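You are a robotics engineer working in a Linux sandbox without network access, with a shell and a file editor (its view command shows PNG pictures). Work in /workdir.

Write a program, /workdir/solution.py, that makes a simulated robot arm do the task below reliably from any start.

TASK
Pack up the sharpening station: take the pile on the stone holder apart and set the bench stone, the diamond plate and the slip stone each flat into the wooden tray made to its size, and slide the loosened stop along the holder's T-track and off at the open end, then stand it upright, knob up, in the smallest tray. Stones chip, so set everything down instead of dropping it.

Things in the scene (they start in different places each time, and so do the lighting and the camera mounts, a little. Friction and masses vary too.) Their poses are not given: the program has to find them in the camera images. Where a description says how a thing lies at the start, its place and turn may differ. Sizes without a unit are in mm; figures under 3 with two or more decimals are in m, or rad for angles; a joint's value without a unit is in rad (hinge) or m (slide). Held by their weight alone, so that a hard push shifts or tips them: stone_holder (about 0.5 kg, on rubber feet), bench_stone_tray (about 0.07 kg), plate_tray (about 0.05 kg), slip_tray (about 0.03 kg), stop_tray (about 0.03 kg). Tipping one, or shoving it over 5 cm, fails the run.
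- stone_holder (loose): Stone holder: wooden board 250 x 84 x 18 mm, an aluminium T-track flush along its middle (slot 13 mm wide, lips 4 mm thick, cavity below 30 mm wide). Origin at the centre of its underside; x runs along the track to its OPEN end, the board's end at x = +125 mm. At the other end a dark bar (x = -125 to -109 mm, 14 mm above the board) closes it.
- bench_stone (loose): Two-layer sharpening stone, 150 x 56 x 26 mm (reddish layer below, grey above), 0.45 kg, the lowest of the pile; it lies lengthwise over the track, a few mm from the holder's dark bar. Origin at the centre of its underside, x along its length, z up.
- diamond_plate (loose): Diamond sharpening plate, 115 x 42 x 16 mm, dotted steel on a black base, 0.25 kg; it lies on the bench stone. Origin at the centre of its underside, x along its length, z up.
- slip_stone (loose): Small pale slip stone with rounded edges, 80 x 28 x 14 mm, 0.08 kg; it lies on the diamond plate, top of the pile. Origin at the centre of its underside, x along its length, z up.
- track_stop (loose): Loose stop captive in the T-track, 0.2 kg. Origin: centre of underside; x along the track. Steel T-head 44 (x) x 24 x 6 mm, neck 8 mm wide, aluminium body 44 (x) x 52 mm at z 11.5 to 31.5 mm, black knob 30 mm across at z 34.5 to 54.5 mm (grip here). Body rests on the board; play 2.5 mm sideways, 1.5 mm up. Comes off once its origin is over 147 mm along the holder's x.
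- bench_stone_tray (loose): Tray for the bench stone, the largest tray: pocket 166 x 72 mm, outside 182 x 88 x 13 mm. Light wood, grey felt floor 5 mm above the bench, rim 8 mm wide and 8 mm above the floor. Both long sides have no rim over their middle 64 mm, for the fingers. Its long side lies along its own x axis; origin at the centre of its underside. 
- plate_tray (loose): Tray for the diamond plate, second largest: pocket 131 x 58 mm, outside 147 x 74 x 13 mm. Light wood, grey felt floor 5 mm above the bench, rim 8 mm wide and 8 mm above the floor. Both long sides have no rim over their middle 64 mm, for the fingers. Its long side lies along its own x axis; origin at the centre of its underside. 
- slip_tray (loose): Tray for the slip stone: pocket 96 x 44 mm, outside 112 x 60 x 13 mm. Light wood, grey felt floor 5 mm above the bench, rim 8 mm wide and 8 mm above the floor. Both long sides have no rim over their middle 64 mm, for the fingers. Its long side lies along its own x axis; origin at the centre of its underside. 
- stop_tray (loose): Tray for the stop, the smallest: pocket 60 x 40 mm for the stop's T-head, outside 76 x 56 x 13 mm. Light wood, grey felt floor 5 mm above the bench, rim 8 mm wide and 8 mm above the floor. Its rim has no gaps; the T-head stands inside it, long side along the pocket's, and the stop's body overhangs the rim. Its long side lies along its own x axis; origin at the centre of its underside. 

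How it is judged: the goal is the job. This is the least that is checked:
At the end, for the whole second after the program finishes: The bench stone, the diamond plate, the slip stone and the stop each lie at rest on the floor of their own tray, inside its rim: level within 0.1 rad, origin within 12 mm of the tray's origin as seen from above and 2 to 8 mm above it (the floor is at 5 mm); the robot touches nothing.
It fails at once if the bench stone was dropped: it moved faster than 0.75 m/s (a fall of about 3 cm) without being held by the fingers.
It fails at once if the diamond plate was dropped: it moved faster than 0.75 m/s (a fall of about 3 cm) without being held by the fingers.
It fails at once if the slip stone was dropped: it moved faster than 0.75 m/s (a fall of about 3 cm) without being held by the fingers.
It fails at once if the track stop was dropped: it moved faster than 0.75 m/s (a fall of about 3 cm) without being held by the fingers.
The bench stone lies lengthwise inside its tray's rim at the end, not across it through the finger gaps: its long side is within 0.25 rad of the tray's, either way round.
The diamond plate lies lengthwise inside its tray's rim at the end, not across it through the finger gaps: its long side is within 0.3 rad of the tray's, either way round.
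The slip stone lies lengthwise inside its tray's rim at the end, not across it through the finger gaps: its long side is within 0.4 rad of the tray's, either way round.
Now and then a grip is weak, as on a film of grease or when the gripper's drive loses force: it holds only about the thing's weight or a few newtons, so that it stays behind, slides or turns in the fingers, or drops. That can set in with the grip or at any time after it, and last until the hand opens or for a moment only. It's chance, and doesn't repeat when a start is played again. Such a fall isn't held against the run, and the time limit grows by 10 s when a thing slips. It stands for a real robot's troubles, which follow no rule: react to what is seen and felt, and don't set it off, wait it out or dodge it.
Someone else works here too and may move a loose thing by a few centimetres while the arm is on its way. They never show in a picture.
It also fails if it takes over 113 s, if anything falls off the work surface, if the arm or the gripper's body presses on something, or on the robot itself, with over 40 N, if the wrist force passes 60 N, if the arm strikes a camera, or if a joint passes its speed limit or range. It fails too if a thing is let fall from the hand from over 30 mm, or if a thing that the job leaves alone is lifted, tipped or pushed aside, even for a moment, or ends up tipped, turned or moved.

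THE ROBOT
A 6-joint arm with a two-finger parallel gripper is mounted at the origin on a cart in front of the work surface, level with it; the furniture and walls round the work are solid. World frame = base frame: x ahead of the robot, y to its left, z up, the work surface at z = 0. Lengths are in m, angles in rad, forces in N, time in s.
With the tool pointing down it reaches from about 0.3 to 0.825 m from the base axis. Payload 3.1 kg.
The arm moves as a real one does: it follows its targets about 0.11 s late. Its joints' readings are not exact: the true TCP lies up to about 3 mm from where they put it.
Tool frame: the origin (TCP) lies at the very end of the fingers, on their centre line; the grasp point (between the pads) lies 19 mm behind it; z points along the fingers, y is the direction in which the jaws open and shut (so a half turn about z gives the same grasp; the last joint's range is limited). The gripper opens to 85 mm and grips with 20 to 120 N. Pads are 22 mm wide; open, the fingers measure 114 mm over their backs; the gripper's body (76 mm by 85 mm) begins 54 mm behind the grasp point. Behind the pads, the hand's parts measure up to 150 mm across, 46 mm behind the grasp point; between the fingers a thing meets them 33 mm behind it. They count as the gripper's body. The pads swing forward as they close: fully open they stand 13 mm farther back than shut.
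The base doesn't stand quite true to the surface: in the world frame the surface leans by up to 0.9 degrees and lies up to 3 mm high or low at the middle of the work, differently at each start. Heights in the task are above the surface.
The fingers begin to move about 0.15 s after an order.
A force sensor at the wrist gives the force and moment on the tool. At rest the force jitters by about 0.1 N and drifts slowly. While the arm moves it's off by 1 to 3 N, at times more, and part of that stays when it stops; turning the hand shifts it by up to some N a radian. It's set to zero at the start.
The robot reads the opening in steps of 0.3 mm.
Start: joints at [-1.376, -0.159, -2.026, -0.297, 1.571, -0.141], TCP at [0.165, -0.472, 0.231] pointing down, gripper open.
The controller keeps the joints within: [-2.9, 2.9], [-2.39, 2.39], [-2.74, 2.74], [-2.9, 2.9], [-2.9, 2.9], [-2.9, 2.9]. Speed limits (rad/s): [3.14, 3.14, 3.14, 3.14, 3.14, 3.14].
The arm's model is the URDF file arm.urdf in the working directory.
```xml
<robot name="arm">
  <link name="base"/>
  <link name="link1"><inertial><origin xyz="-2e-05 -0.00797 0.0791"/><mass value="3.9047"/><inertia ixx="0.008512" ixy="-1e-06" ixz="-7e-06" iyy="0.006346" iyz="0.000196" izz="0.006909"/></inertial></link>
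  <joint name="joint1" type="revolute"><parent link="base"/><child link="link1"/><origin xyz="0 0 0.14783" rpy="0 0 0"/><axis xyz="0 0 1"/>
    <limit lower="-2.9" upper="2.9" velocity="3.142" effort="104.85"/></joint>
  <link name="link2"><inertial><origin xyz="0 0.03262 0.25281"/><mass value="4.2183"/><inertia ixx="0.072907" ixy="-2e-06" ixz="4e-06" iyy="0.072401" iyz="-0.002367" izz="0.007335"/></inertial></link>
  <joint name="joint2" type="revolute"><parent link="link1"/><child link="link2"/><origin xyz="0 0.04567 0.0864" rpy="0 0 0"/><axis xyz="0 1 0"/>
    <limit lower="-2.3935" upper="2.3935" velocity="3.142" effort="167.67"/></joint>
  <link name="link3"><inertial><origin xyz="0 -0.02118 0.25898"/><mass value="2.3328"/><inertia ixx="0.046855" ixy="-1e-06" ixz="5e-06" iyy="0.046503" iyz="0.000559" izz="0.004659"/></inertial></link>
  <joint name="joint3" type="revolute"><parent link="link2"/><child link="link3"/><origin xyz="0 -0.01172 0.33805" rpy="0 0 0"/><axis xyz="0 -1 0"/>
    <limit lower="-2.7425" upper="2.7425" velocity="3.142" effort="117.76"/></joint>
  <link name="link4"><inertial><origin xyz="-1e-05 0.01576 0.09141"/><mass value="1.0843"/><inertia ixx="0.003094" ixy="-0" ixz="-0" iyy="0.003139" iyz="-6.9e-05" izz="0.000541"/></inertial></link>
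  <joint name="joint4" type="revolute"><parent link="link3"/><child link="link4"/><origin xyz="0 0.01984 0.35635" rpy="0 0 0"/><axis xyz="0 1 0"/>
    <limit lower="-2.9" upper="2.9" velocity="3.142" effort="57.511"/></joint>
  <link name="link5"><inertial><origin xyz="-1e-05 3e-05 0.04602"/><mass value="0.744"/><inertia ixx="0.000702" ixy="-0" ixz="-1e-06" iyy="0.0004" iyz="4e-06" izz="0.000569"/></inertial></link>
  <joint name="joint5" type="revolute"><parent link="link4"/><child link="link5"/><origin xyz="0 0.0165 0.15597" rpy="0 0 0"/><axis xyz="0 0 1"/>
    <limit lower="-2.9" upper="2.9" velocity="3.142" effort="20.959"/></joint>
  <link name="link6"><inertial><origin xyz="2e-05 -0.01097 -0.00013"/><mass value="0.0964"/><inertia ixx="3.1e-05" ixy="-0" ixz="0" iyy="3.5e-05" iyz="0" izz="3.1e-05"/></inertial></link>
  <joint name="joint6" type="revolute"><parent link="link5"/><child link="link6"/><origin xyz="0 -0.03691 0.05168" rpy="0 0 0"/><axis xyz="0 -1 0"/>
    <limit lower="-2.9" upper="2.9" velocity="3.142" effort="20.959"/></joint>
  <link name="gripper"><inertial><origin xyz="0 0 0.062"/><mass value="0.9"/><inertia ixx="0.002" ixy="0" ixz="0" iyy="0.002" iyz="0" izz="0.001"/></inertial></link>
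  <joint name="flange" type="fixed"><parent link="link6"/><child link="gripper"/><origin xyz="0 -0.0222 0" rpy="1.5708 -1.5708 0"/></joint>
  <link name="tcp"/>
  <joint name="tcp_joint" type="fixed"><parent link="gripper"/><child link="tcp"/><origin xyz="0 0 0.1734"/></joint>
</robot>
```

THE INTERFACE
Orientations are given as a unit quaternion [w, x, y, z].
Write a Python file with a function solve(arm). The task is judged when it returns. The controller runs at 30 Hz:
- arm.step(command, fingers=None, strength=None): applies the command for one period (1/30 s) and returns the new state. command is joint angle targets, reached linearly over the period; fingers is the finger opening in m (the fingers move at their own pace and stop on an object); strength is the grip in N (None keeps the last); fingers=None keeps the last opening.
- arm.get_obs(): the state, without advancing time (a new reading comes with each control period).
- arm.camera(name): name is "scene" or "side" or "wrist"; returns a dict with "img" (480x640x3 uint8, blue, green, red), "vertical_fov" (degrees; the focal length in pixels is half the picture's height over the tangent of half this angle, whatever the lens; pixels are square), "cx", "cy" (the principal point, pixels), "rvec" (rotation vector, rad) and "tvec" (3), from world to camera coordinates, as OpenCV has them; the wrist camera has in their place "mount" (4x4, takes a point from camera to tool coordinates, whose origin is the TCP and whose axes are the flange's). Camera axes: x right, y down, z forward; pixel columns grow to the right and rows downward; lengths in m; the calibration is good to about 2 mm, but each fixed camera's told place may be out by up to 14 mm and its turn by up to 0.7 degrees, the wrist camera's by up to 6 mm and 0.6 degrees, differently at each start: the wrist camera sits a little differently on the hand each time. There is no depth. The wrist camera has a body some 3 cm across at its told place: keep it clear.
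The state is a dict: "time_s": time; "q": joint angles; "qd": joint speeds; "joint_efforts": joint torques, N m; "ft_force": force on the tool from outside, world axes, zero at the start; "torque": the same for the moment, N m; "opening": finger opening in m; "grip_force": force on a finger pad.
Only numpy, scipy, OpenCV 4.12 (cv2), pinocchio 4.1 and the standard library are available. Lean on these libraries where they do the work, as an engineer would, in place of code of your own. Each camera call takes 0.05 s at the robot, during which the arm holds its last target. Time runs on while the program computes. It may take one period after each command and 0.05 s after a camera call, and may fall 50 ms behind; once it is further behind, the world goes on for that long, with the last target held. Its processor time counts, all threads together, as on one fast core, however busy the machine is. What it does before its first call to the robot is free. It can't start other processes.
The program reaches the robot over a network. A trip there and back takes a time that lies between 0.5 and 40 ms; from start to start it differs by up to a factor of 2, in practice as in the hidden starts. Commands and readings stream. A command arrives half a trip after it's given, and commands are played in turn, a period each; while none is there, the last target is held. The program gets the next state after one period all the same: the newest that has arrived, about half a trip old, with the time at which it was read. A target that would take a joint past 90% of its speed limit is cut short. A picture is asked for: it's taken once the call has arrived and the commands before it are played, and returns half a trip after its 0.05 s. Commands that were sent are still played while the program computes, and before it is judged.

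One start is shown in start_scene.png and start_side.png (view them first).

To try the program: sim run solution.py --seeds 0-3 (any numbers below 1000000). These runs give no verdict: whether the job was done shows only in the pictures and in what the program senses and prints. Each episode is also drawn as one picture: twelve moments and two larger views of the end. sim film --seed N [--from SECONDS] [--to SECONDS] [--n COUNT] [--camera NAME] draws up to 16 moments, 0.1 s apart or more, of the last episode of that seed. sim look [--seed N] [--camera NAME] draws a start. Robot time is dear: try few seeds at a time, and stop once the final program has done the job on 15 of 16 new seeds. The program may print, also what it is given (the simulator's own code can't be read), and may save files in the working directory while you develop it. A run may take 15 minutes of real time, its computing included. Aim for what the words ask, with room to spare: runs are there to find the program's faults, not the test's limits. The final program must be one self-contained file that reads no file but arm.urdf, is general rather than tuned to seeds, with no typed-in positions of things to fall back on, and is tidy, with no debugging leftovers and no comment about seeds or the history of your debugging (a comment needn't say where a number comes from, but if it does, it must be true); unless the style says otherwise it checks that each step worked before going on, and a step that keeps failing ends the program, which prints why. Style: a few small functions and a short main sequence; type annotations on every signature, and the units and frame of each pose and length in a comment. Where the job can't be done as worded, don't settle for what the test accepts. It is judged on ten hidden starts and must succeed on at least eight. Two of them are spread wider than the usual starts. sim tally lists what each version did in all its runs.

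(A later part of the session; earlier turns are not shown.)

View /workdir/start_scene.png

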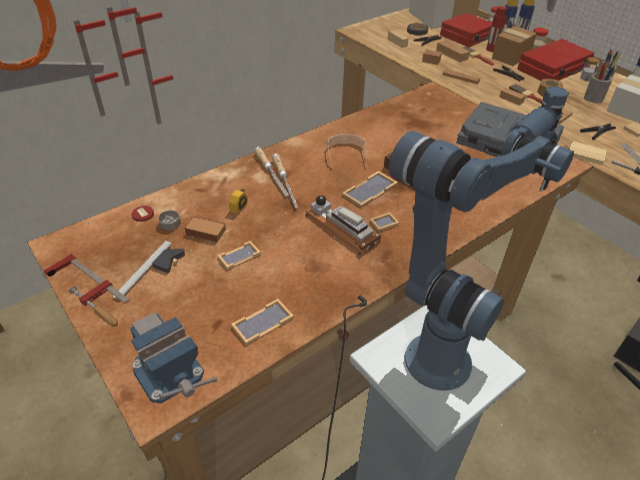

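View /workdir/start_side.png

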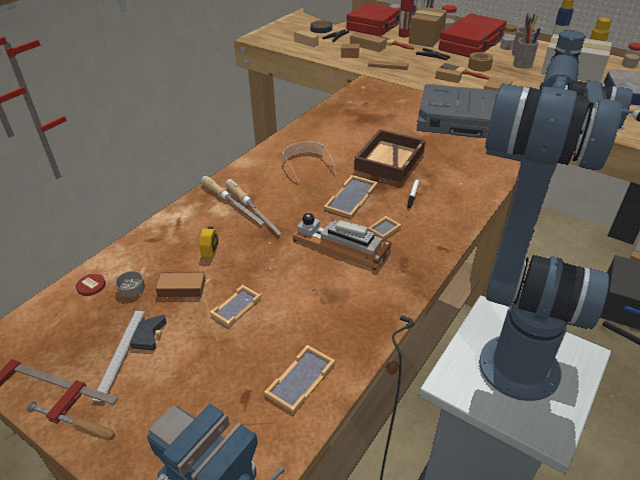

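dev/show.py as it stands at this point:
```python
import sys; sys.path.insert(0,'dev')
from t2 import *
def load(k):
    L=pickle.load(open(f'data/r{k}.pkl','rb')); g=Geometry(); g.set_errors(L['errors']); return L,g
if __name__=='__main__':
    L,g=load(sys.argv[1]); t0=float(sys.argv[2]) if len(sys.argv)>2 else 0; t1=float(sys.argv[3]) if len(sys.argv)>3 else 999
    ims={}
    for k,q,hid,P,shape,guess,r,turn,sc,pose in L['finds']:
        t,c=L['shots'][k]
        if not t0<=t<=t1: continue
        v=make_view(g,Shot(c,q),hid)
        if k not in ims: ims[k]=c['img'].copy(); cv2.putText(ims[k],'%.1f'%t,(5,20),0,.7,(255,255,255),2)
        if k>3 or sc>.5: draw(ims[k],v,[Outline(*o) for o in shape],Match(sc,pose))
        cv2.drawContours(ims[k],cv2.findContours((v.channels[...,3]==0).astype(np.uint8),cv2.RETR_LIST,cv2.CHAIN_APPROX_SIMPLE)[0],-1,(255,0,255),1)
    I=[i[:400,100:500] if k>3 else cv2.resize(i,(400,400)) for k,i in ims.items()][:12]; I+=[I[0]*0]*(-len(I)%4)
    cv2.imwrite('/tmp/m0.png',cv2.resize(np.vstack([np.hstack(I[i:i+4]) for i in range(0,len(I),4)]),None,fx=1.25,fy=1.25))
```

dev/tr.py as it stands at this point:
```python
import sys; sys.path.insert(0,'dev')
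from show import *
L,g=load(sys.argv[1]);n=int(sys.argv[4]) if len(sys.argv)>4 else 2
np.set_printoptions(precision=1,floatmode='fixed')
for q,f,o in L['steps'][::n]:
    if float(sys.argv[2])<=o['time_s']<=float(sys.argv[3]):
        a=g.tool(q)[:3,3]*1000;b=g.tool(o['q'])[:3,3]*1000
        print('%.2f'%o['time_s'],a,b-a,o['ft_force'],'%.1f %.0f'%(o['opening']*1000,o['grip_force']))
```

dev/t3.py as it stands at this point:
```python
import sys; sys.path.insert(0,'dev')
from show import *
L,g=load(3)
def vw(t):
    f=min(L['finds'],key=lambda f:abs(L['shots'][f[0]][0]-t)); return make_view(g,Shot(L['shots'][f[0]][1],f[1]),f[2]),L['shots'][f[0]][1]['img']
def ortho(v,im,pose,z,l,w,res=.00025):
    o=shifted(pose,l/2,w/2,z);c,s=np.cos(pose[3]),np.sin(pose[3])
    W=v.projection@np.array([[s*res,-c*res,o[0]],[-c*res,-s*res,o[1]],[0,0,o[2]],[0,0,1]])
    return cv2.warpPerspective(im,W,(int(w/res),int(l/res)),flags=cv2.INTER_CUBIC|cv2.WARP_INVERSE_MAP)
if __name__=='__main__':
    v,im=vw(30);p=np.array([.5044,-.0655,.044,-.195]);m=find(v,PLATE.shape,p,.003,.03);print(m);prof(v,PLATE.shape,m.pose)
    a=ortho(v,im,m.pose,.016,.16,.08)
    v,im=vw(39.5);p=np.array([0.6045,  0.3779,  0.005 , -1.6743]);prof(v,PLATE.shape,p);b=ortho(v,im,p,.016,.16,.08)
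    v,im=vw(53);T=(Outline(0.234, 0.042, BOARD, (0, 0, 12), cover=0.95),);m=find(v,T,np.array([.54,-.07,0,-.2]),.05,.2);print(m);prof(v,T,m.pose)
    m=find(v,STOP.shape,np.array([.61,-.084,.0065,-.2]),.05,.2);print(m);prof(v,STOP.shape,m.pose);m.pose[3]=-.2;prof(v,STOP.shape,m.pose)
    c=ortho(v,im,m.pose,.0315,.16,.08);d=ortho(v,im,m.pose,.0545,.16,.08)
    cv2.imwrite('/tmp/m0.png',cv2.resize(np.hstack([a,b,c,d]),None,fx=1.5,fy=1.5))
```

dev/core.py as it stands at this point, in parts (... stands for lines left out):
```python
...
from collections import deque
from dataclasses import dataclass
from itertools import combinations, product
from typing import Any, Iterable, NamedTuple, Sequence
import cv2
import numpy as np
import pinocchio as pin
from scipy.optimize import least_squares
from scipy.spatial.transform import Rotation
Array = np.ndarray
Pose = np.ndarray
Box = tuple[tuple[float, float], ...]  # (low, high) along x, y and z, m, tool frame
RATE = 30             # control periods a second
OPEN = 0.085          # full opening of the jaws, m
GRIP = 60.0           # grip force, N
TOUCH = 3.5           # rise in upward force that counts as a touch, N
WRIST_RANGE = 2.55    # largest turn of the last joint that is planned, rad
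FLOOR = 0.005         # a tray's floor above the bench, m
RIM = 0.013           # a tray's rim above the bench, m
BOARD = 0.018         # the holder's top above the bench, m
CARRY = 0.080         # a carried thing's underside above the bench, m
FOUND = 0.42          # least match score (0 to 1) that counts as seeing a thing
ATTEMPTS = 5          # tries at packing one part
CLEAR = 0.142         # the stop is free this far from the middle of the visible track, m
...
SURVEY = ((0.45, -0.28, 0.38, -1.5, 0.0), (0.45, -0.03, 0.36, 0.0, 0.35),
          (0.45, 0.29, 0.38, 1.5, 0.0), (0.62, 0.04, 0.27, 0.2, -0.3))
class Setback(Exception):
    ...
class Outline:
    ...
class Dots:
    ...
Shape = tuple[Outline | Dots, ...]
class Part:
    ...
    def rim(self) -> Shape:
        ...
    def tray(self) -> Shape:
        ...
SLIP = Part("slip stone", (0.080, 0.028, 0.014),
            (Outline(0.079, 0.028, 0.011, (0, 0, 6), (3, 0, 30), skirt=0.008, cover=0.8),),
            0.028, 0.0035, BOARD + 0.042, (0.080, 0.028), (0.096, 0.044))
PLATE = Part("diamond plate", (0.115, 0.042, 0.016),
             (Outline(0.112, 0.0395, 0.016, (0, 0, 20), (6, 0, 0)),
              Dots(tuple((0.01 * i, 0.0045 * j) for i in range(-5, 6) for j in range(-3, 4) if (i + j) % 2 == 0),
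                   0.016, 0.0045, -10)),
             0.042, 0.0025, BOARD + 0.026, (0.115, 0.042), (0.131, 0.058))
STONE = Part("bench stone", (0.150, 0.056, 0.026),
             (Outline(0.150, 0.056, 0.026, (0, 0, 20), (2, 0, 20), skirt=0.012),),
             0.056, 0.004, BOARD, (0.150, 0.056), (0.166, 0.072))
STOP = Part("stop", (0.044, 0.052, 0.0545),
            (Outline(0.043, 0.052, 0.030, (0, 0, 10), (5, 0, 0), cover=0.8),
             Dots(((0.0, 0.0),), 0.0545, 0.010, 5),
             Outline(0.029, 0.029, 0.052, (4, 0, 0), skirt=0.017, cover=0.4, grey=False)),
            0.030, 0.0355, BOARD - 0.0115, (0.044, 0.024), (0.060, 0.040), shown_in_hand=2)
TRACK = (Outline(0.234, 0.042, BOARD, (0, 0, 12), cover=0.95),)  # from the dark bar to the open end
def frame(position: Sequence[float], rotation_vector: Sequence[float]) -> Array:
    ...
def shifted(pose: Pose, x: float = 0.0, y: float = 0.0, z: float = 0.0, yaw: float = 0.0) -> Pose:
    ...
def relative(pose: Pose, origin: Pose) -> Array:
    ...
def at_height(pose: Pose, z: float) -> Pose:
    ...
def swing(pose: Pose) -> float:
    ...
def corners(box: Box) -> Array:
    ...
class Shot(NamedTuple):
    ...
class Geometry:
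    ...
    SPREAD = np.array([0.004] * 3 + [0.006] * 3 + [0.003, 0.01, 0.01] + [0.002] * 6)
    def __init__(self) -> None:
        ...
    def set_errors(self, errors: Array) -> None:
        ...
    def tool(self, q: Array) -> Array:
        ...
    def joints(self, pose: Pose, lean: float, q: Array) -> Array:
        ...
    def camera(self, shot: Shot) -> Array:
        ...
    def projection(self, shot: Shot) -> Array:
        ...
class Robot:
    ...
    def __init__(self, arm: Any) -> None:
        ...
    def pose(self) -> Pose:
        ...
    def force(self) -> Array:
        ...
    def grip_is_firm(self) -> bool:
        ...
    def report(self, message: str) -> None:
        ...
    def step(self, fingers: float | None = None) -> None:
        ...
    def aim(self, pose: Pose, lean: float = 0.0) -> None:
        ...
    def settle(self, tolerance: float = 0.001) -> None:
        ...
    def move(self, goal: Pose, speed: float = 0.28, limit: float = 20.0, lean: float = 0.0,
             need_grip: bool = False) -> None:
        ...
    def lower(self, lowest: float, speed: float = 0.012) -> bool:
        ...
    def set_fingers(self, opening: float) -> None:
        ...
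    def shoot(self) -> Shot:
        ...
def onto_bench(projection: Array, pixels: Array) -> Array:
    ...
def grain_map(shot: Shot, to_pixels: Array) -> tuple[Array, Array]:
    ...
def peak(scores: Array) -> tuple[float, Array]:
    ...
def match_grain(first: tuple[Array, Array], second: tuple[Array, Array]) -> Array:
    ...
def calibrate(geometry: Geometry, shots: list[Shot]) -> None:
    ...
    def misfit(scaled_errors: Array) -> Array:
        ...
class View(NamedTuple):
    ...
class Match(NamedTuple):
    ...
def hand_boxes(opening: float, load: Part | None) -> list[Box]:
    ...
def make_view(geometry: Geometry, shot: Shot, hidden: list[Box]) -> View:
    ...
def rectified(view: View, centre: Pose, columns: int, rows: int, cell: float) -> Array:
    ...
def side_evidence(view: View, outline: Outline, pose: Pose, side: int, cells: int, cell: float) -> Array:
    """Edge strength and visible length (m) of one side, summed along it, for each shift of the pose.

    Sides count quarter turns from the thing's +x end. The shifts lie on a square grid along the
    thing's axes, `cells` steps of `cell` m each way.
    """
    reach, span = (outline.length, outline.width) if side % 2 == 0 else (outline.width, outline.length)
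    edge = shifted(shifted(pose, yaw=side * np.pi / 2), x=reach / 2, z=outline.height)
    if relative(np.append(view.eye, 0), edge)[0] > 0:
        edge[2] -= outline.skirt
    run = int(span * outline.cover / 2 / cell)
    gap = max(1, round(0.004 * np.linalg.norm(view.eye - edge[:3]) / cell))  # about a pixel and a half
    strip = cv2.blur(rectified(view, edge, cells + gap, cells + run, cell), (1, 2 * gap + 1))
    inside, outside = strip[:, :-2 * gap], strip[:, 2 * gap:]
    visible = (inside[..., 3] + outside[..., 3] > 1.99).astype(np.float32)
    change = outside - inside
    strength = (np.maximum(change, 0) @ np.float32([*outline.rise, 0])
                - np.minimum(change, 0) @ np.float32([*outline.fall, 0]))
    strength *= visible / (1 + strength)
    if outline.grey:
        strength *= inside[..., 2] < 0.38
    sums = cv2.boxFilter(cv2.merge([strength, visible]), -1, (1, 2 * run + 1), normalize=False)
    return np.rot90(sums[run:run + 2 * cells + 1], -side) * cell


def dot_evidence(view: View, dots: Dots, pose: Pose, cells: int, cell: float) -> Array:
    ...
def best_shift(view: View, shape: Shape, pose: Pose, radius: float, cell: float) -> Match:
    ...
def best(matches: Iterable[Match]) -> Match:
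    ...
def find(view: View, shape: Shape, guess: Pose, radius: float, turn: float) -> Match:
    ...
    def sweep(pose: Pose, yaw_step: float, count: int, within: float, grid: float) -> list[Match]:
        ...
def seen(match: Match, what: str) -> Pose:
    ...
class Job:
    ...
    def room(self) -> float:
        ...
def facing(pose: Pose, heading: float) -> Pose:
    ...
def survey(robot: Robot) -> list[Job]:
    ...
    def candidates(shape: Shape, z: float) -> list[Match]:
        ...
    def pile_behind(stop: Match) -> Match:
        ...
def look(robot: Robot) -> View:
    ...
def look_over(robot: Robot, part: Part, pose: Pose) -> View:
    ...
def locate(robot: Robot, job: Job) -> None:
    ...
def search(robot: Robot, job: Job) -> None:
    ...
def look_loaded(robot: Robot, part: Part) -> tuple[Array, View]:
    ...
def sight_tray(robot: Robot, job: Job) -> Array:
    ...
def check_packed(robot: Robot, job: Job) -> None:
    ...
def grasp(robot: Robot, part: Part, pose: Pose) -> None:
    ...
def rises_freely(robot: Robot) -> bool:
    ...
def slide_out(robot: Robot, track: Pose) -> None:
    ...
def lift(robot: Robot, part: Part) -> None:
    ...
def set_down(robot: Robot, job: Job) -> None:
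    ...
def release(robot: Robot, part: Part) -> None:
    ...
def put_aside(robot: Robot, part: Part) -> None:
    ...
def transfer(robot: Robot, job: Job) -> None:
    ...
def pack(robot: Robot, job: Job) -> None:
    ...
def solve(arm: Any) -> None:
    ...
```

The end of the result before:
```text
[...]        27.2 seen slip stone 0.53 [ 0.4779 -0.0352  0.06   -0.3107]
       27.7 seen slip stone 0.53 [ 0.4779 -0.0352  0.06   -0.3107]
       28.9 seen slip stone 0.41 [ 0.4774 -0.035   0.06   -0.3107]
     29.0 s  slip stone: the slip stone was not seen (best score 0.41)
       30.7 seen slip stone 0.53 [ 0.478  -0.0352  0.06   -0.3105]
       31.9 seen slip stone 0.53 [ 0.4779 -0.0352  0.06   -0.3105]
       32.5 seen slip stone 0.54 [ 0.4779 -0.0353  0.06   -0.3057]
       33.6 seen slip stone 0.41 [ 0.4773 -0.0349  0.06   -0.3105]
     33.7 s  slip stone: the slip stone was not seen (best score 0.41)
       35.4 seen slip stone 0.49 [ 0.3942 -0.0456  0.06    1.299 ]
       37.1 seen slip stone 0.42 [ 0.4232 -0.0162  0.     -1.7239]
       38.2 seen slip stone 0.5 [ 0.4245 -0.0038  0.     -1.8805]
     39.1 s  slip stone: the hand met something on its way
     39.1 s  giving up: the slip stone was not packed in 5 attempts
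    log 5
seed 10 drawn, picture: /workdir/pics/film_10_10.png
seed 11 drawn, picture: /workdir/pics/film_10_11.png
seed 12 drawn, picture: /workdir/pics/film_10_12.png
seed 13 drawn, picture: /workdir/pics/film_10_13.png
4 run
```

```bash
cd /workdir; python3 dev/show.py 5 17 40; python3 dev/tr.py 8 47.6 51 3; python3 dev/tr.py 5 38.2 40 1
```

View /tmp/m0.png

```text
47.62 [552.6  58.5  22.0] [ 0.0 -0.2  0.0] [0.8 0.2 0.2] 82.1 0
47.72 [552.6  58.5  22.0] [ 0.0 -0.2  0.0] [0.8 0.1 0.5] 81.4 0
47.82 [552.6  58.5  22.0] [ 0.0 -0.2  0.0] [0.9 0.2 0.2] 68.4 0
47.92 [552.6  58.5  22.0] [ 0.4 -0.3  0.5] [ 7.5 -1.2 -5.2] 54.7 67
48.02 [552.6  58.5  22.0] [ 0.5 -0.2  0.5] [1.5 1.0 1.8] 54.7 67
48.12 [552.6  58.5  22.8] [ 0.5 -0.2 -0.3] [0.8 0.6 2.6] 54.7 67
48.22 [552.6  58.5  27.2] [ 0.5 -0.2 -4.7] [0.9 0.8 2.6] 54.7 67
48.32 [552.6  58.5  36.2] [ -1.0  -0.3 -13.7] [ 1.7 -0.4 -2.4] 54.7 66
48.42 [552.6  58.5  48.5] [ -2.9  -0.4 -21.3] [ 3.1 -1.0 -6.6] 54.7 66
48.52 [552.6  58.5  61.8] [ -3.8  -0.3 -23.7] [ 1.5  0.1 -5.1] 54.7 66
48.62 [552.6  58.5  73.2] [ -5.6  -0.2 -24.2] [ 1.0  0.4 -5.1] 54.7 66
48.72 [552.6  58.5  80.8] [ -4.9  -0.3 -19.0] [ 1.0 -0.5 -4.5] 54.7 66
48.82 [552.6  58.5  83.7] [ -4.3  -0.3 -12.2] [ 0.5  0.0 -5.3] 54.7 66
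48.92 [552.6  58.5  84.0] [-2.6 -0.4 -5.4] [ 1.4  0.2 -4.1] 54.7 66
49.02 [552.6  57.7  84.0] [-1.7  0.4 -2.6] [ 1.1  0.1 -5.1] 54.7 66
49.12 [552.5  54.6  84.0] [-1.3  3.4 -1.9] [ 1.4  0.3 -5.1] 54.7 66
49.22 [552.4  48.0  84.0] [-0.9  9.6 -1.2] [ 1.0  0.5 -5.1] 54.7 63
49.32 [552.2  37.4  84.0] [-0.1 17.9 -0.1] [ 0.7  0.6 -3.9] 55.1 45
49.42 [552.0  22.5  84.0] [ 1.2 28.2  1.0] [ 1.9  3.4 -4.8] 54.4 73
49.52 [551.7   3.6  84.0] [ 2.8 33.5  2.4] [ 0.6  0.4 -4.8] 54.4 73
49.62 [551.3 -18.7  84.0] [ 3.8 38.7  3.0] [ 0.7  1.6 -4.6] 54.4 73
49.72 [550.9 -43.9  84.0] [ 4.1 42.9  2.8] [ 0.8  1.2 -4.3] 54.4 73
49.82 [550.4 -70.7  84.0] [ 4.0 45.8  2.7] [ 1.2  1.1 -5.2] 54.4 73
49.92 [550.0 -98.4  84.0] [ 2.8 47.6  2.6] [ 2.1  1.1 -6.5] 54.4 73
50.02 [ 549.5 -125.6   84.0] [ 2.9 47.5  3.6] [ 1.2  2.3 -4.3] 54.4 73
50.12 [ 549.1 -151.4   84.0] [ 3.3 45.9  3.9] [ 2.0  1.9 -6.2] 54.4 73
50.22 [ 548.7 -174.8   84.0] [ 3.5 42.6  3.9] [ 2.0  3.0 -5.9] 54.4 73
50.32 [ 548.4 -194.9   84.0] [ 3.3 37.0  4.0] [ 2.3  0.7 -4.2] 54.4 73
50.42 [ 548.1 -211.2   84.0] [ 2.4 28.6  4.0] [ 1.4  2.0 -4.8] 54.4 73
50.52 [ 547.9 -223.2   84.0] [ 1.6 21.0  4.0] [ 2.9  2.2 -3.7] 54.4 73
50.62 [ 547.8 -231.1   84.0] [ 1.4 15.0  3.9] [ 0.8  2.2 -4.5] 54.4 73
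50.72 [ 547.7 -235.3   84.0] [0.9 8.6 4.0] [ 1.4  1.1 -4.8] 54.4 73
50.82 [ 547.7 -236.7   84.0] [0.8 4.1 3.9] [ 0.2  1.8 -5.6] 54.4 73
50.92 [ 547.7 -236.8   84.0] [0.9 1.5 3.6] [ 0.8  2.2 -5.1] 54.4 73
38.22 [429.3  23.4 109.0] [-0.2 -0.4  1.2] [ 0.9  1.2 -0.4] 85.2 0
38.25 [429.3  23.4 109.0] [ 0.0 -0.3  1.0] [ 1.1  1.2 -0.4] 85.2 0
38.38 [429.3  23.4 108.9] [ 0.2 -0.2  0.7] [ 0.7  0.9 -0.4] 85.2 0
38.42 [429.3  23.2 108.6] [ 0.2 -0.1  1.0] [ 0.7  0.8 -0.4] 85.2 0
38.45 [429.3  22.9 107.7] [0.3 0.3 1.8] [ 0.8  0.7 -0.2] 85.2 0
38.48 [429.2  22.4 106.2] [0.4 0.9 3.3] [ 0.8  1.2 -0.1] 85.2 0
38.52 [429.0  21.6 103.9] [0.7 1.7 5.5] [0.8 0.8 0.3] 85.2 0
38.55 [428.8  20.6 100.8] [0.9 2.8 8.0] [1.0 1.0 0.5] 85.2 0
38.58 [428.6  19.2  97.0] [ 1.0  4.1 10.9] [0.9 1.1 0.4] 85.2 0
38.62 [428.3  17.7  92.4] [ 1.3  5.7 13.9] [0.6 1.4 0.9] 85.2 0
38.65 [428.0  15.9  87.3] [ 1.5  7.2 16.9] [0.9 2.0 0.7] 85.2 0
38.68 [427.7  14.0  81.6] [ 1.7  8.2 19.6] [0.3 0.8 1.3] 85.2 0
38.72 [427.3  11.9  75.6] [ 1.8  9.2 22.0] [0.4 1.1 1.5] 85.2 0
38.75 [426.9   9.8  69.5] [ 2.0  9.9 23.9] [0.9 1.5 2.0] 85.2 0
38.78 [426.5   7.7  63.4] [ 2.1 10.5 25.2] [1.2 0.5 1.7] 85.2 0
38.82 [426.2   5.6  57.4] [ 2.1 10.8 25.8] [1.2 0.8 0.5] 85.2 0
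38.85 [425.8   3.7  51.7] [ 2.1 10.8 25.7] [1.3 0.4 0.3] 85.2 0
38.88 [425.5   1.9  46.6] [ 2.0 10.6 24.9] [1.5 0.7 0.8] 85.2 0
38.92 [425.2   0.3  42.0] [ 1.8 10.1 23.5] [1.7 1.1 0.0] 85.2 0
38.95 [425.0  -1.0  38.2] [ 1.6  9.5 21.5] [ 1.2  0.8 -0.1] 85.2 0
38.98 [424.8  -2.0  35.1] [ 1.3  8.7 18.9] [ 1.0  1.0 -0.6] 85.2 0
39.02 [424.7  -2.8  32.8] [ 1.0  7.7 16.0] [ 1.7  0.7 -0.2] 85.2 0
39.05 [424.6  -3.4  31.3] [ 2.8  7.3 15.3] [-8.1  6.8 22.5] 85.2 12
39.08 [424.5  -3.7  30.4] [ 6.2  6.1 15.7] [-5.1  8.2 24.0] 85.2 12
39.12 [430.7   2.4  46.1] [ 2.3 -1.5 -0.7] [-8.4  8.4 32.1] 85.2 16
```

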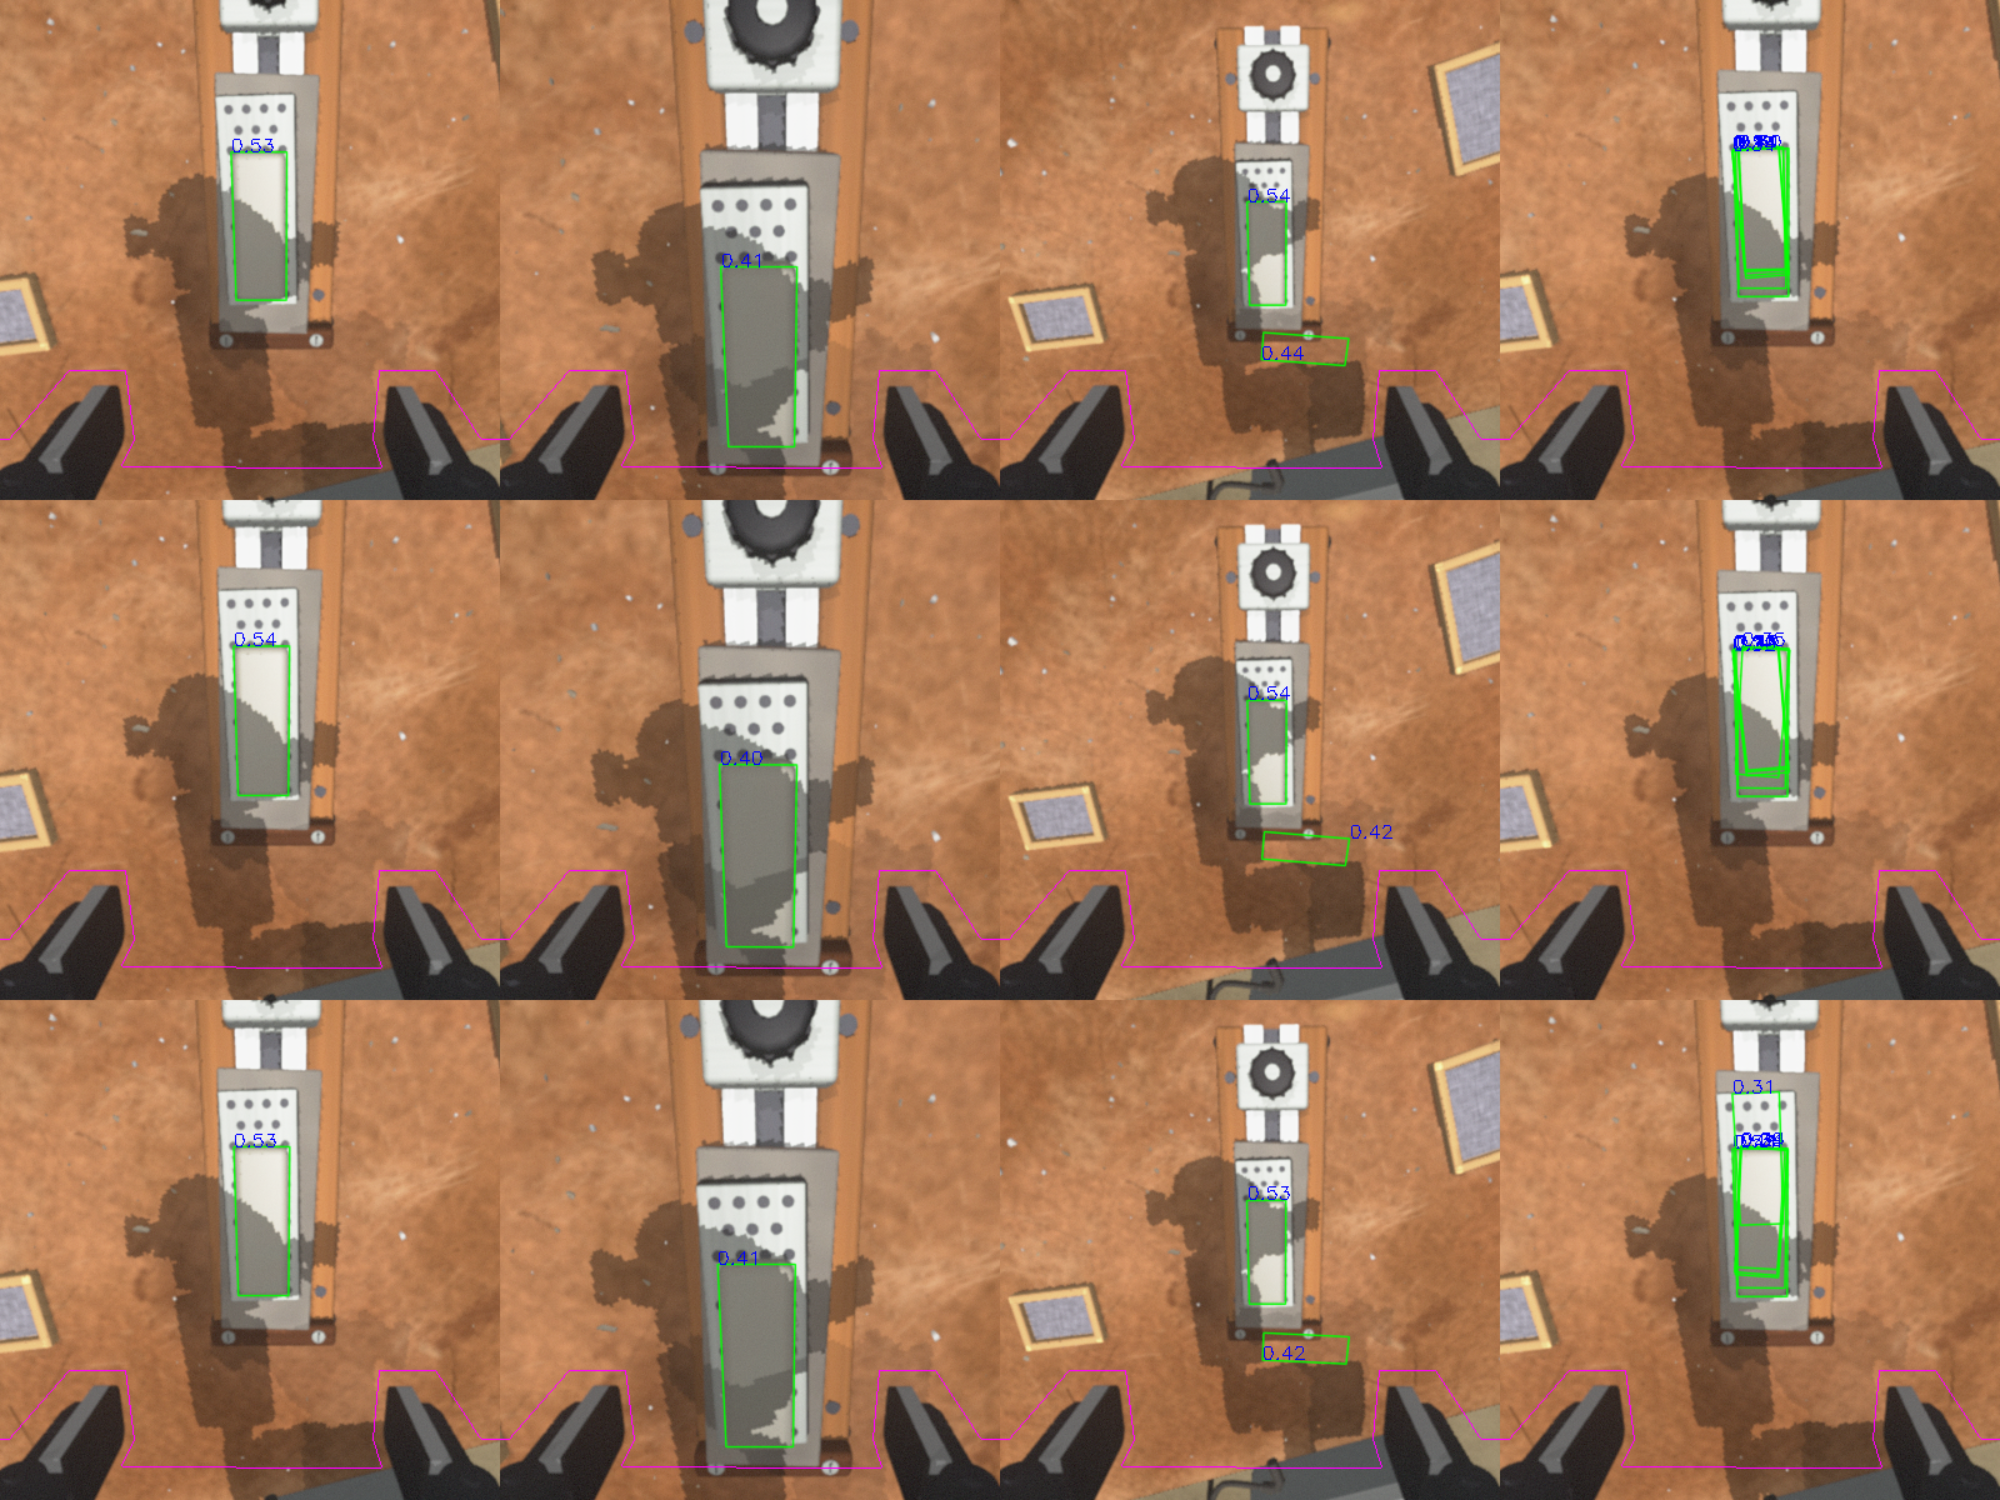

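```bash
cd /workdir; cat > dev/t5.py <<'E'
import sys; sys.path.insert(0,'dev')
from show import *
import core
def cases(runs,part):
    for r in runs:
        L,g=load(r);done=set()
        for k,q,hid,P,shape,guess,rad,turn,sc,pose in L['finds']:
            t=L['shots'][k][0]
            if shape and abs(shape[0][0]-part.shape[0].length)<.003 and k>3 and k not in done and len(hid)==5 and rad>.015 and sc>.39 and not(r==5 and t>26) and (abs(pose[2]-part.start_height)<1e-4 or abs(pose[2]-.005)<1e-4 and rad==.03 and turn==.3):
                done.add(k); yield r,t,make_view(g,Shot(L['shots'][k][1],q),hid),pose,L['shots'][k][1]['img']
if __name__=='__main__':
  np.set_printoptions(precision=2)
  for r,t,v,p,im in cases(range(3,9),SLIP):
    s=lambda x,y,z,n=6:np.median(rectified(v,shifted(p,x,y,z),n,n,.0005).reshape(-1,4),0)[:3]
    if p[2]>.05: 
        pl=np.median(np.vstack([rectified(v,shifted(p,0,y,0),60,1,.0005).reshape(-1,4) for y in(-.018,.018)]),0)[:3]
        print(r,round(t),'slip',s(0,0,.014),'plate',pl,'table',s(0,.08,-.06,30))
    else: print(r,round(t),'slip',s(0,0,.014),'felt',s(0,.019,0,2),'rim',s(.052,0,.008,3))
E
python3 dev/t5.py; python3 - <<'E'
import sys; sys.path.insert(0,'dev')
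from t5 import *
from t3 import ortho
I=[ortho(v,im,p,.011,.11,.05,.0003) for r,t,v,p,im in cases(range(3,9),SLIP) if p[2]>.05]
I+=[I[0]*0]*(-len(I)%11)
cv2.imwrite('/tmp/m0.png',np.vstack([np.hstack(I[i:i+11]) for i in range(0,len(I),11)]))
E
```

View /tmp/m0.png

```text
3 10 slip [5.3  0.08 0.13] plate [5.16 0.05 0.06] table [4.8  0.41 0.43]
3 20 slip [5.3  0.08 0.13] plate [5.17 0.05 0.06] table [4.8  0.41 0.43]
3 28 slip [5.36 0.06 0.13] felt [4.6  0.08 0.05] rim [5.29 0.2  0.41]
4 12 slip [ 5.49 -0.    0.07] plate [5.14 0.08 0.01] table [4.55 0.37 0.37]
4 22 slip [ 5.49 -0.    0.07] plate [5.14 0.08 0.01] table [4.55 0.37 0.38]
4 23 slip [4.84 0.05 0.12] plate [4.82 0.08 0.01] table [4.57 0.37 0.38]
4 27 slip [4.91 0.05 0.12] plate [4.96 0.07 0.01] table [4.54 0.37 0.37]
4 28 slip [ 5.49 -0.    0.07] plate [5.26 0.05 0.  ] table [4.59 0.38 0.38]
4 29 slip [ 5.49 -0.    0.07] plate [5.25 0.05 0.  ] table [4.59 0.37 0.38]
4 30 slip [4.84 0.05 0.12] plate [4.83 0.08 0.01] table [4.57 0.37 0.38]
4 38 slip [5.51 0.01 0.06] felt [5.23 0.03 0.02] rim [5.43 0.09 0.36]
5 14 slip [4.94 0.03 0.07] plate [ 5.04 -0.01  0.03] table [4.8  0.35 0.36]
5 18 slip [4.94 0.03 0.07] plate [ 5.04 -0.01  0.03] table [4.85 0.35 0.37]
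5 20 slip [4.87 0.02 0.07] plate [ 4.95 -0.01  0.04] table [4.8  0.35 0.36]
5 21 slip [5.39 0.02 0.06] plate [ 5.   -0.01  0.03] table [4.84 0.35 0.36]
5 23 slip [4.95 0.03 0.08] plate [ 5.05 -0.01  0.03] table [4.86 0.35 0.37]
5 23 slip [4.95 0.03 0.07] plate [ 5.05 -0.01  0.03] table [4.87 0.36 0.37]
5 24 slip [4.86 0.02 0.07] plate [ 4.95 -0.01  0.04] table [4.76 0.35 0.36]
5 26 slip [5.28 0.02 0.07] plate [ 5.   -0.01  0.03] table [4.82 0.35 0.35]
6 15 slip [5.46 0.01 0.04] plate [ 5.26 -0.01  0.01] table [4.96 0.35 0.35]
6 19 slip [5.45 0.01 0.04] plate [ 5.16 -0.01  0.01] table [4.96 0.35 0.35]
6 20 slip [4.89 0.02 0.07] plate [ 4.96 -0.02  0.02] table [4.52 0.33 0.32]
6 29 slip [5.05 0.02 0.06] felt [ 4.68  0.   -0.03] rim [5.35 0.15 0.33]
7 14 slip [5.35 0.05 0.13] plate [4.99 0.03 0.02] table [4.42 0.36 0.36]
7 18 slip [5.36 0.05 0.13] plate [4.81 0.03 0.02] table [4.42 0.36 0.36]
7 19 slip [4.74 0.05 0.13] plate [4.68 0.04 0.02] table [4.39 0.36 0.36]
7 28 slip [4.83 0.05 0.12] felt [ 4.52  0.04 -0.02] rim [4.85 0.26 0.38]
8 14 slip [5.28 0.05 0.08] plate [4.97 0.03 0.01] table [4.86 0.39 0.36]
8 18 slip [5.28 0.05 0.08] plate [4.95 0.03 0.01] table [4.86 0.39 0.36]
8 19 slip [5.28 0.05 0.08] plate [4.94 0.03 0.01] table [4.87 0.39 0.36]
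8 29 slip [5.27 0.05 0.08] felt [ 4.66  0.01 -0.01] rim [5.31 0.19 0.35]
```

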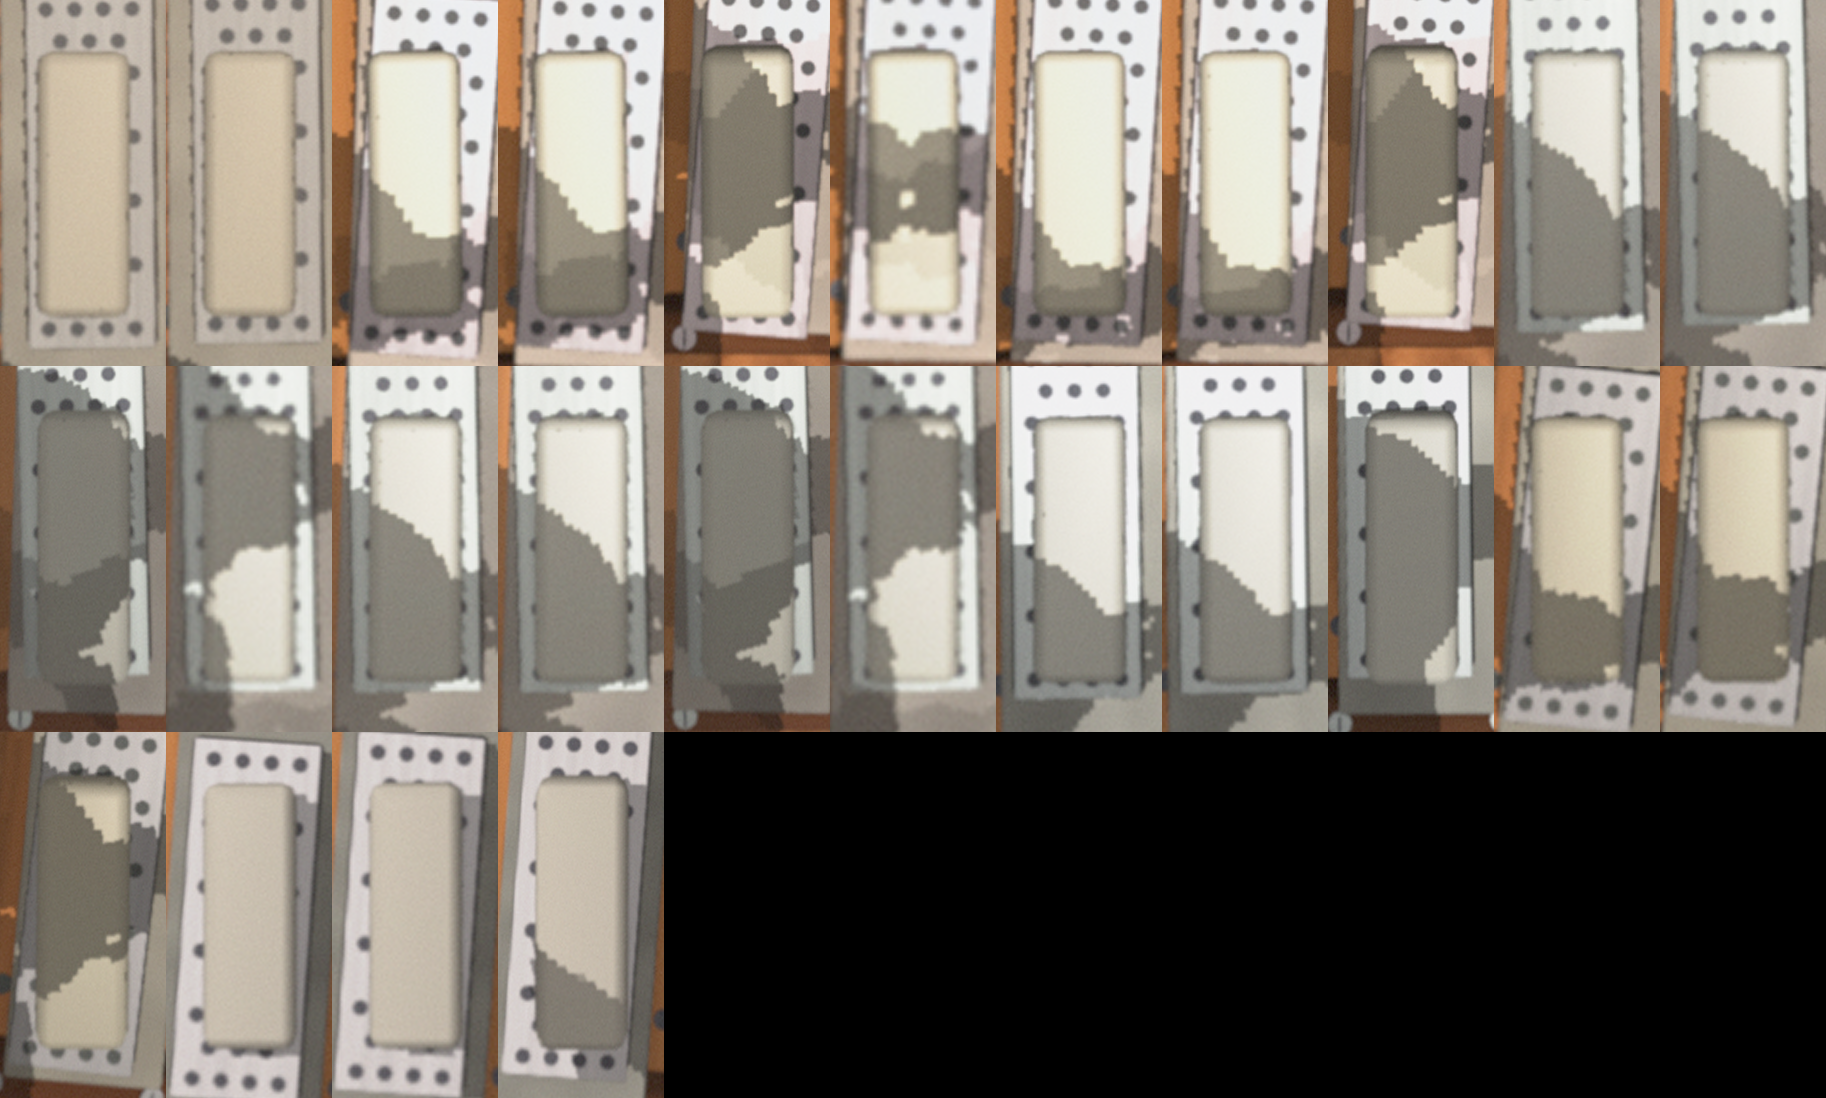

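```bash
cd /workdir; sed -i 's/strength \*= inside\[..., 2\] < 0.38/strength *= inside[..., 1] + inside[..., 2] < 0.48/' dev/core.py
cat > dev/t6.py <<'E'
import sys; sys.path.insert(0,'dev')
from t5 import *
cv2.setNumThreads(1)
def margin(v,S,p,radius=.06,turn=.45):
    m=find(v,S,p,.002,.03); got=find(v,S,shifted(p,.011,.007,0,.1),radius,turn)
    # best false: blank the true neighbourhood in score maps
    op=core.peak; res=[]
    for yaw in np.arange(-turn,turn+.01,.05):
        def pk(s):
            c=s.shape[0]//2
            if abs(yaw)<.17: s=s.copy(); s[c-4:c+5,c-4:c+5]=0
            b,pl=op(s); return b,pl
        core.peak=pk; res.append(best_shift(v,S,shifted(m.pose,yaw=yaw),radius*.7,.001)); core.peak=op
    f=best(res); return m.score,f.score,np.abs(relative(got.pose,p)[:2]).max()*1000,relative(m.pose,p)[0]*1000
if __name__=='__main__':
  C=list(cases(range(3,9),SLIP)); C=[c for c in C if not(c[0]==5 and c[1]>22) and not (c[0]==4 and 27.5<c[1]<31)]
  O=Outline
  np.set_printoptions(precision=2,linewidth=250,floatmode='fixed')
  for S in [SLIP.shape,
    (O(.079,.028,.011,(0,5,5),(3,20,40),skirt=.008,cover=.8),),
    (O(.080,.028,.009,(5,5,5),(3,20,40),skirt=.006,cover=.8),),
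    (O(.080,.028,.009,(8,5,5),(5,25,50),skirt=.006,cover=.8),),
    (O(.080,.028,.009,(6,5,5),(3,20,40),skirt=.006,cover=.8),O(.077,.025,.012,(0,0,0),(15,0,0),cover=.8)),
    (O(.080,.028,.009,(6,5,5),(3,20,40),skirt=.006,cover=.8),O(.076,.024,.013,(0,0,0),(25,0,0),cover=.8)),
    ]:
    R=np.array([margin(v,S,p) for r,t,v,p,im in C]); print(S);print(R.T); print('min true',R[:,0].min(),'min margin',(R[:,0]-R[:,1]).min(),(R[:,0]-R[:,1]).mean())
E
python3 dev/t6.py
```

```text
(Outline(length=0.079, width=0.028, height=0.011, rise=(0, 0, 6), fall=(3, 0, 30), skirt=0.008, cover=0.8, grey=True),)
[[ 0.64  0.64  0.68  0.71  0.71  0.63  0.74  0.72  0.53  0.53  0.41  0.54  0.59  0.59  0.47  0.70  0.70  0.70  0.64  0.77  0.65  0.65  0.58  0.71]
 [ 0.44  0.45  0.51  0.49  0.50  0.48  0.48  0.54  0.37  0.38  0.39  0.36  0.42  0.41  0.41  0.53  0.46  0.47  0.50  0.57  0.44  0.43  0.51  0.50]
 [ 0.00  0.02  0.00  0.04  0.03  0.02  0.05  0.00  0.00  0.01  0.00  0.03  0.01  0.01  0.00  0.00  0.00  0.04  0.00  0.00  0.02  0.00  0.03  0.00]
 [-0.00 -0.01 -0.01  0.01  0.01  0.02 -0.05 -0.00 -0.02 -0.00  0.01  0.03  0.01  0.01  0.00  0.00  0.00  0.00  0.02 -0.00  0.00 -0.00  0.03 -0.00]]
min true 0.4119449257850647 min margin 0.017724305391311646 0.17320295919974646
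(Outline(length=0.079, width=0.028, height=0.011, rise=(0, 5, 5), fall=(3, 20, 40), skirt=0.008, cover=0.8, grey=True),)
[[ 0.73  0.73  0.74  0.77  0.77  0.69  0.79  0.78  0.67  0.68  0.53  0.68  0.70  0.69  0.58  0.76  0.76  0.77  0.71  0.81  0.72  0.72  0.66  0.78]
 [ 0.50  0.51  0.56  0.54  0.55  0.53  0.54  0.59  0.46  0.47  0.50  0.45  0.48  0.48  0.46  0.57  0.52  0.53  0.54  0.61  0.49  0.48  0.56  0.56]
 [ 0.03  0.01  0.02  0.07  0.06  0.02  0.05  0.03  0.10  0.17  0.05  0.06  0.07  0.03  0.02  0.01  0.04  0.03  0.02  0.01  0.05  0.03  0.05  0.02]
 [-0.03 -0.00  0.02  0.06  0.02  0.03 -0.01  0.03 -0.11  0.17 -0.02  0.06 -0.07 -0.02 -0.00  0.01  0.04  0.03  0.04 -0.01 -0.03 -0.02  0.05 -0.01]]
min true 0.5311381220817566 min margin 0.03331872820854187 0.1972629353404045
(Outline(length=0.08, width=0.028, height=0.009, rise=(5, 5, 5), fall=(3, 20, 40), skirt=0.006, cover=0.8, grey=True),)
[[ 0.75  0.76  0.75  0.79  0.79  0.75  0.81  0.78  0.73  0.73  0.54  0.72  0.76  0.75  0.63  0.76  0.78  0.79  0.74  0.81  0.75  0.74  0.72  0.78]
 [ 0.52  0.52  0.57  0.57  0.57  0.59  0.62  0.59  0.51  0.50  0.55  0.51  0.51  0.52  0.53  0.58  0.53  0.53  0.59  0.64  0.52  0.50  0.58  0.58]
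 [ 0.35  0.25  0.23  0.32  0.23  0.27  0.13  0.20  0.26  0.14  0.50  0.17  0.36  0.36  0.26  0.33  0.26  0.28  0.64  0.38  0.29  0.36  0.60  0.43]
 [-0.35 -0.24 -0.21 -0.32 -0.23 -0.28 -0.13 -0.20 -0.26 -0.05 -0.56 -0.16 -0.36 -0.36 -0.24 -0.34 -0.28 -0.29 -0.65 -0.39 -0.30 -0.32 -0.59 -0.43]]
min true 0.5449575185775757 min margin -0.005219638347625732 0.19481752067804337
(Outline(length=0.08, width=0.028, height=0.009, rise=(8, 5, 5), fall=(5, 25, 50), skirt=0.006, cover=0.8, grey=True),)
[[ 0.79  0.80  0.79  0.83  0.82  0.79  0.84  0.81  0.77  0.77  0.61  0.77  0.80  0.80  0.70  0.80  0.82  0.82  0.78  0.84  0.79  0.78  0.77  0.82]
 [ 0.56  0.56  0.60  0.61  0.61  0.64  0.68  0.62  0.56  0.55  0.61  0.58  0.57  0.56  0.58  0.61  0.56  0.58  0.64  0.68  0.55  0.54  0.63  0.61]
 [ 0.35  0.22  0.28  0.37  0.19  0.23  0.10  0.20  0.26  0.14  0.63  0.16  0.35  0.38  0.33  0.35  0.26  0.29  0.63  0.37  0.25  0.33  0.60  0.43]
 [-0.35 -0.21 -0.28 -0.36 -0.19 -0.25 -0.10 -0.20 -0.26 -0.06 -0.58 -0.14 -0.35 -0.38 -0.32 -0.35 -0.29 -0.29 -0.63 -0.39 -0.27 -0.28 -0.60 -0.43]]
min true 0.6069544553756714 min margin 0.0016132593154907227 0.19321446120738983
(Outline(length=0.08, width=0.028, height=0.009, rise=(6, 5, 5), fall=(3, 20, 40), skirt=0.006, cover=0.8, grey=True), Outline(length=0.077, width=0.025, height=0.012, rise=(0, 0, 0), fall=(15, 0, 0), skirt=0.0, cover=0.8, grey=True))
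[[ 0.64  0.68  0.67  0.71  0.69  0.62  0.66  0.77  0.57  0.56  0.43  0.50  0.60  0.59  0.57  0.74  0.65  0.59  0.53  0.69  0.60  0.60  0.52  0.74]
 [ 0.49  0.50  0.54  0.54  0.54  0.55  0.53  0.60  0.47  0.44  0.46  0.43  0.46  0.46  0.47  0.55  0.52  0.52  0.51  0.54  0.47  0.47  0.54  0.54]
 [ 0.04  0.12  0.90  0.34  0.15  0.12  0.13  0.04  0.04  0.87 29.60  0.94  0.15  0.38  0.10  0.04  0.43  0.32  0.28  0.07  0.36  0.20  0.83  0.39]
 [ 0.03 -0.12  0.86  0.34  0.20  0.18  0.06  0.01 -0.00  0.64 -0.14  0.92 -0.05  0.37 -0.01 -0.02  0.35 -0.31 -0.29  0.08 -0.34  0.21  0.83  0.18]]
min true 0.4338868260383606 min margin -0.025224685668945312 0.11536208416024844
(Outline(length=0.08, width=0.028, height=0.009, rise=(6, 5, 5), fall=(3, 20, 40), skirt=0.006, cover=0.8, grey=True), Outline(length=0.076, width=0.024, height=0.013, rise=(0, 0, 0), fall=(25, 0, 0), skirt=0.0, cover=0.8, grey=True))
[[ 0.75  0.76  0.73  0.79  0.79  0.66  0.76  0.80  0.68  0.67  0.46  0.65  0.75  0.73  0.62  0.77  0.75  0.63  0.58  0.73  0.68  0.68  0.52  0.76]
 [ 0.52  0.52  0.56  0.57  0.57  0.59  0.56  0.62  0.52  0.50  0.47  0.51  0.52  0.52  0.51  0.58  0.54  0.54  0.54  0.58  0.49  0.50  0.60  0.57]
 [ 0.12  0.04  0.68  0.33  0.31  0.40  0.28  0.11  0.55  1.04  0.64  1.03  0.23  0.46  0.16  0.27  0.64  1.40  0.45  0.23  0.05  0.37  1.00  0.41]
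 [ 0.12  0.01  0.76  0.33  0.31  0.45  0.27 -0.11  0.53  1.04 -0.50  1.02  0.23  0.41 -0.19 -0.27  0.66  0.07 -0.19  0.24 -0.04  0.37  1.12  0.28]]
min true 0.4615170657634735 min margin -0.08695298433303833 0.1535184681415558
```

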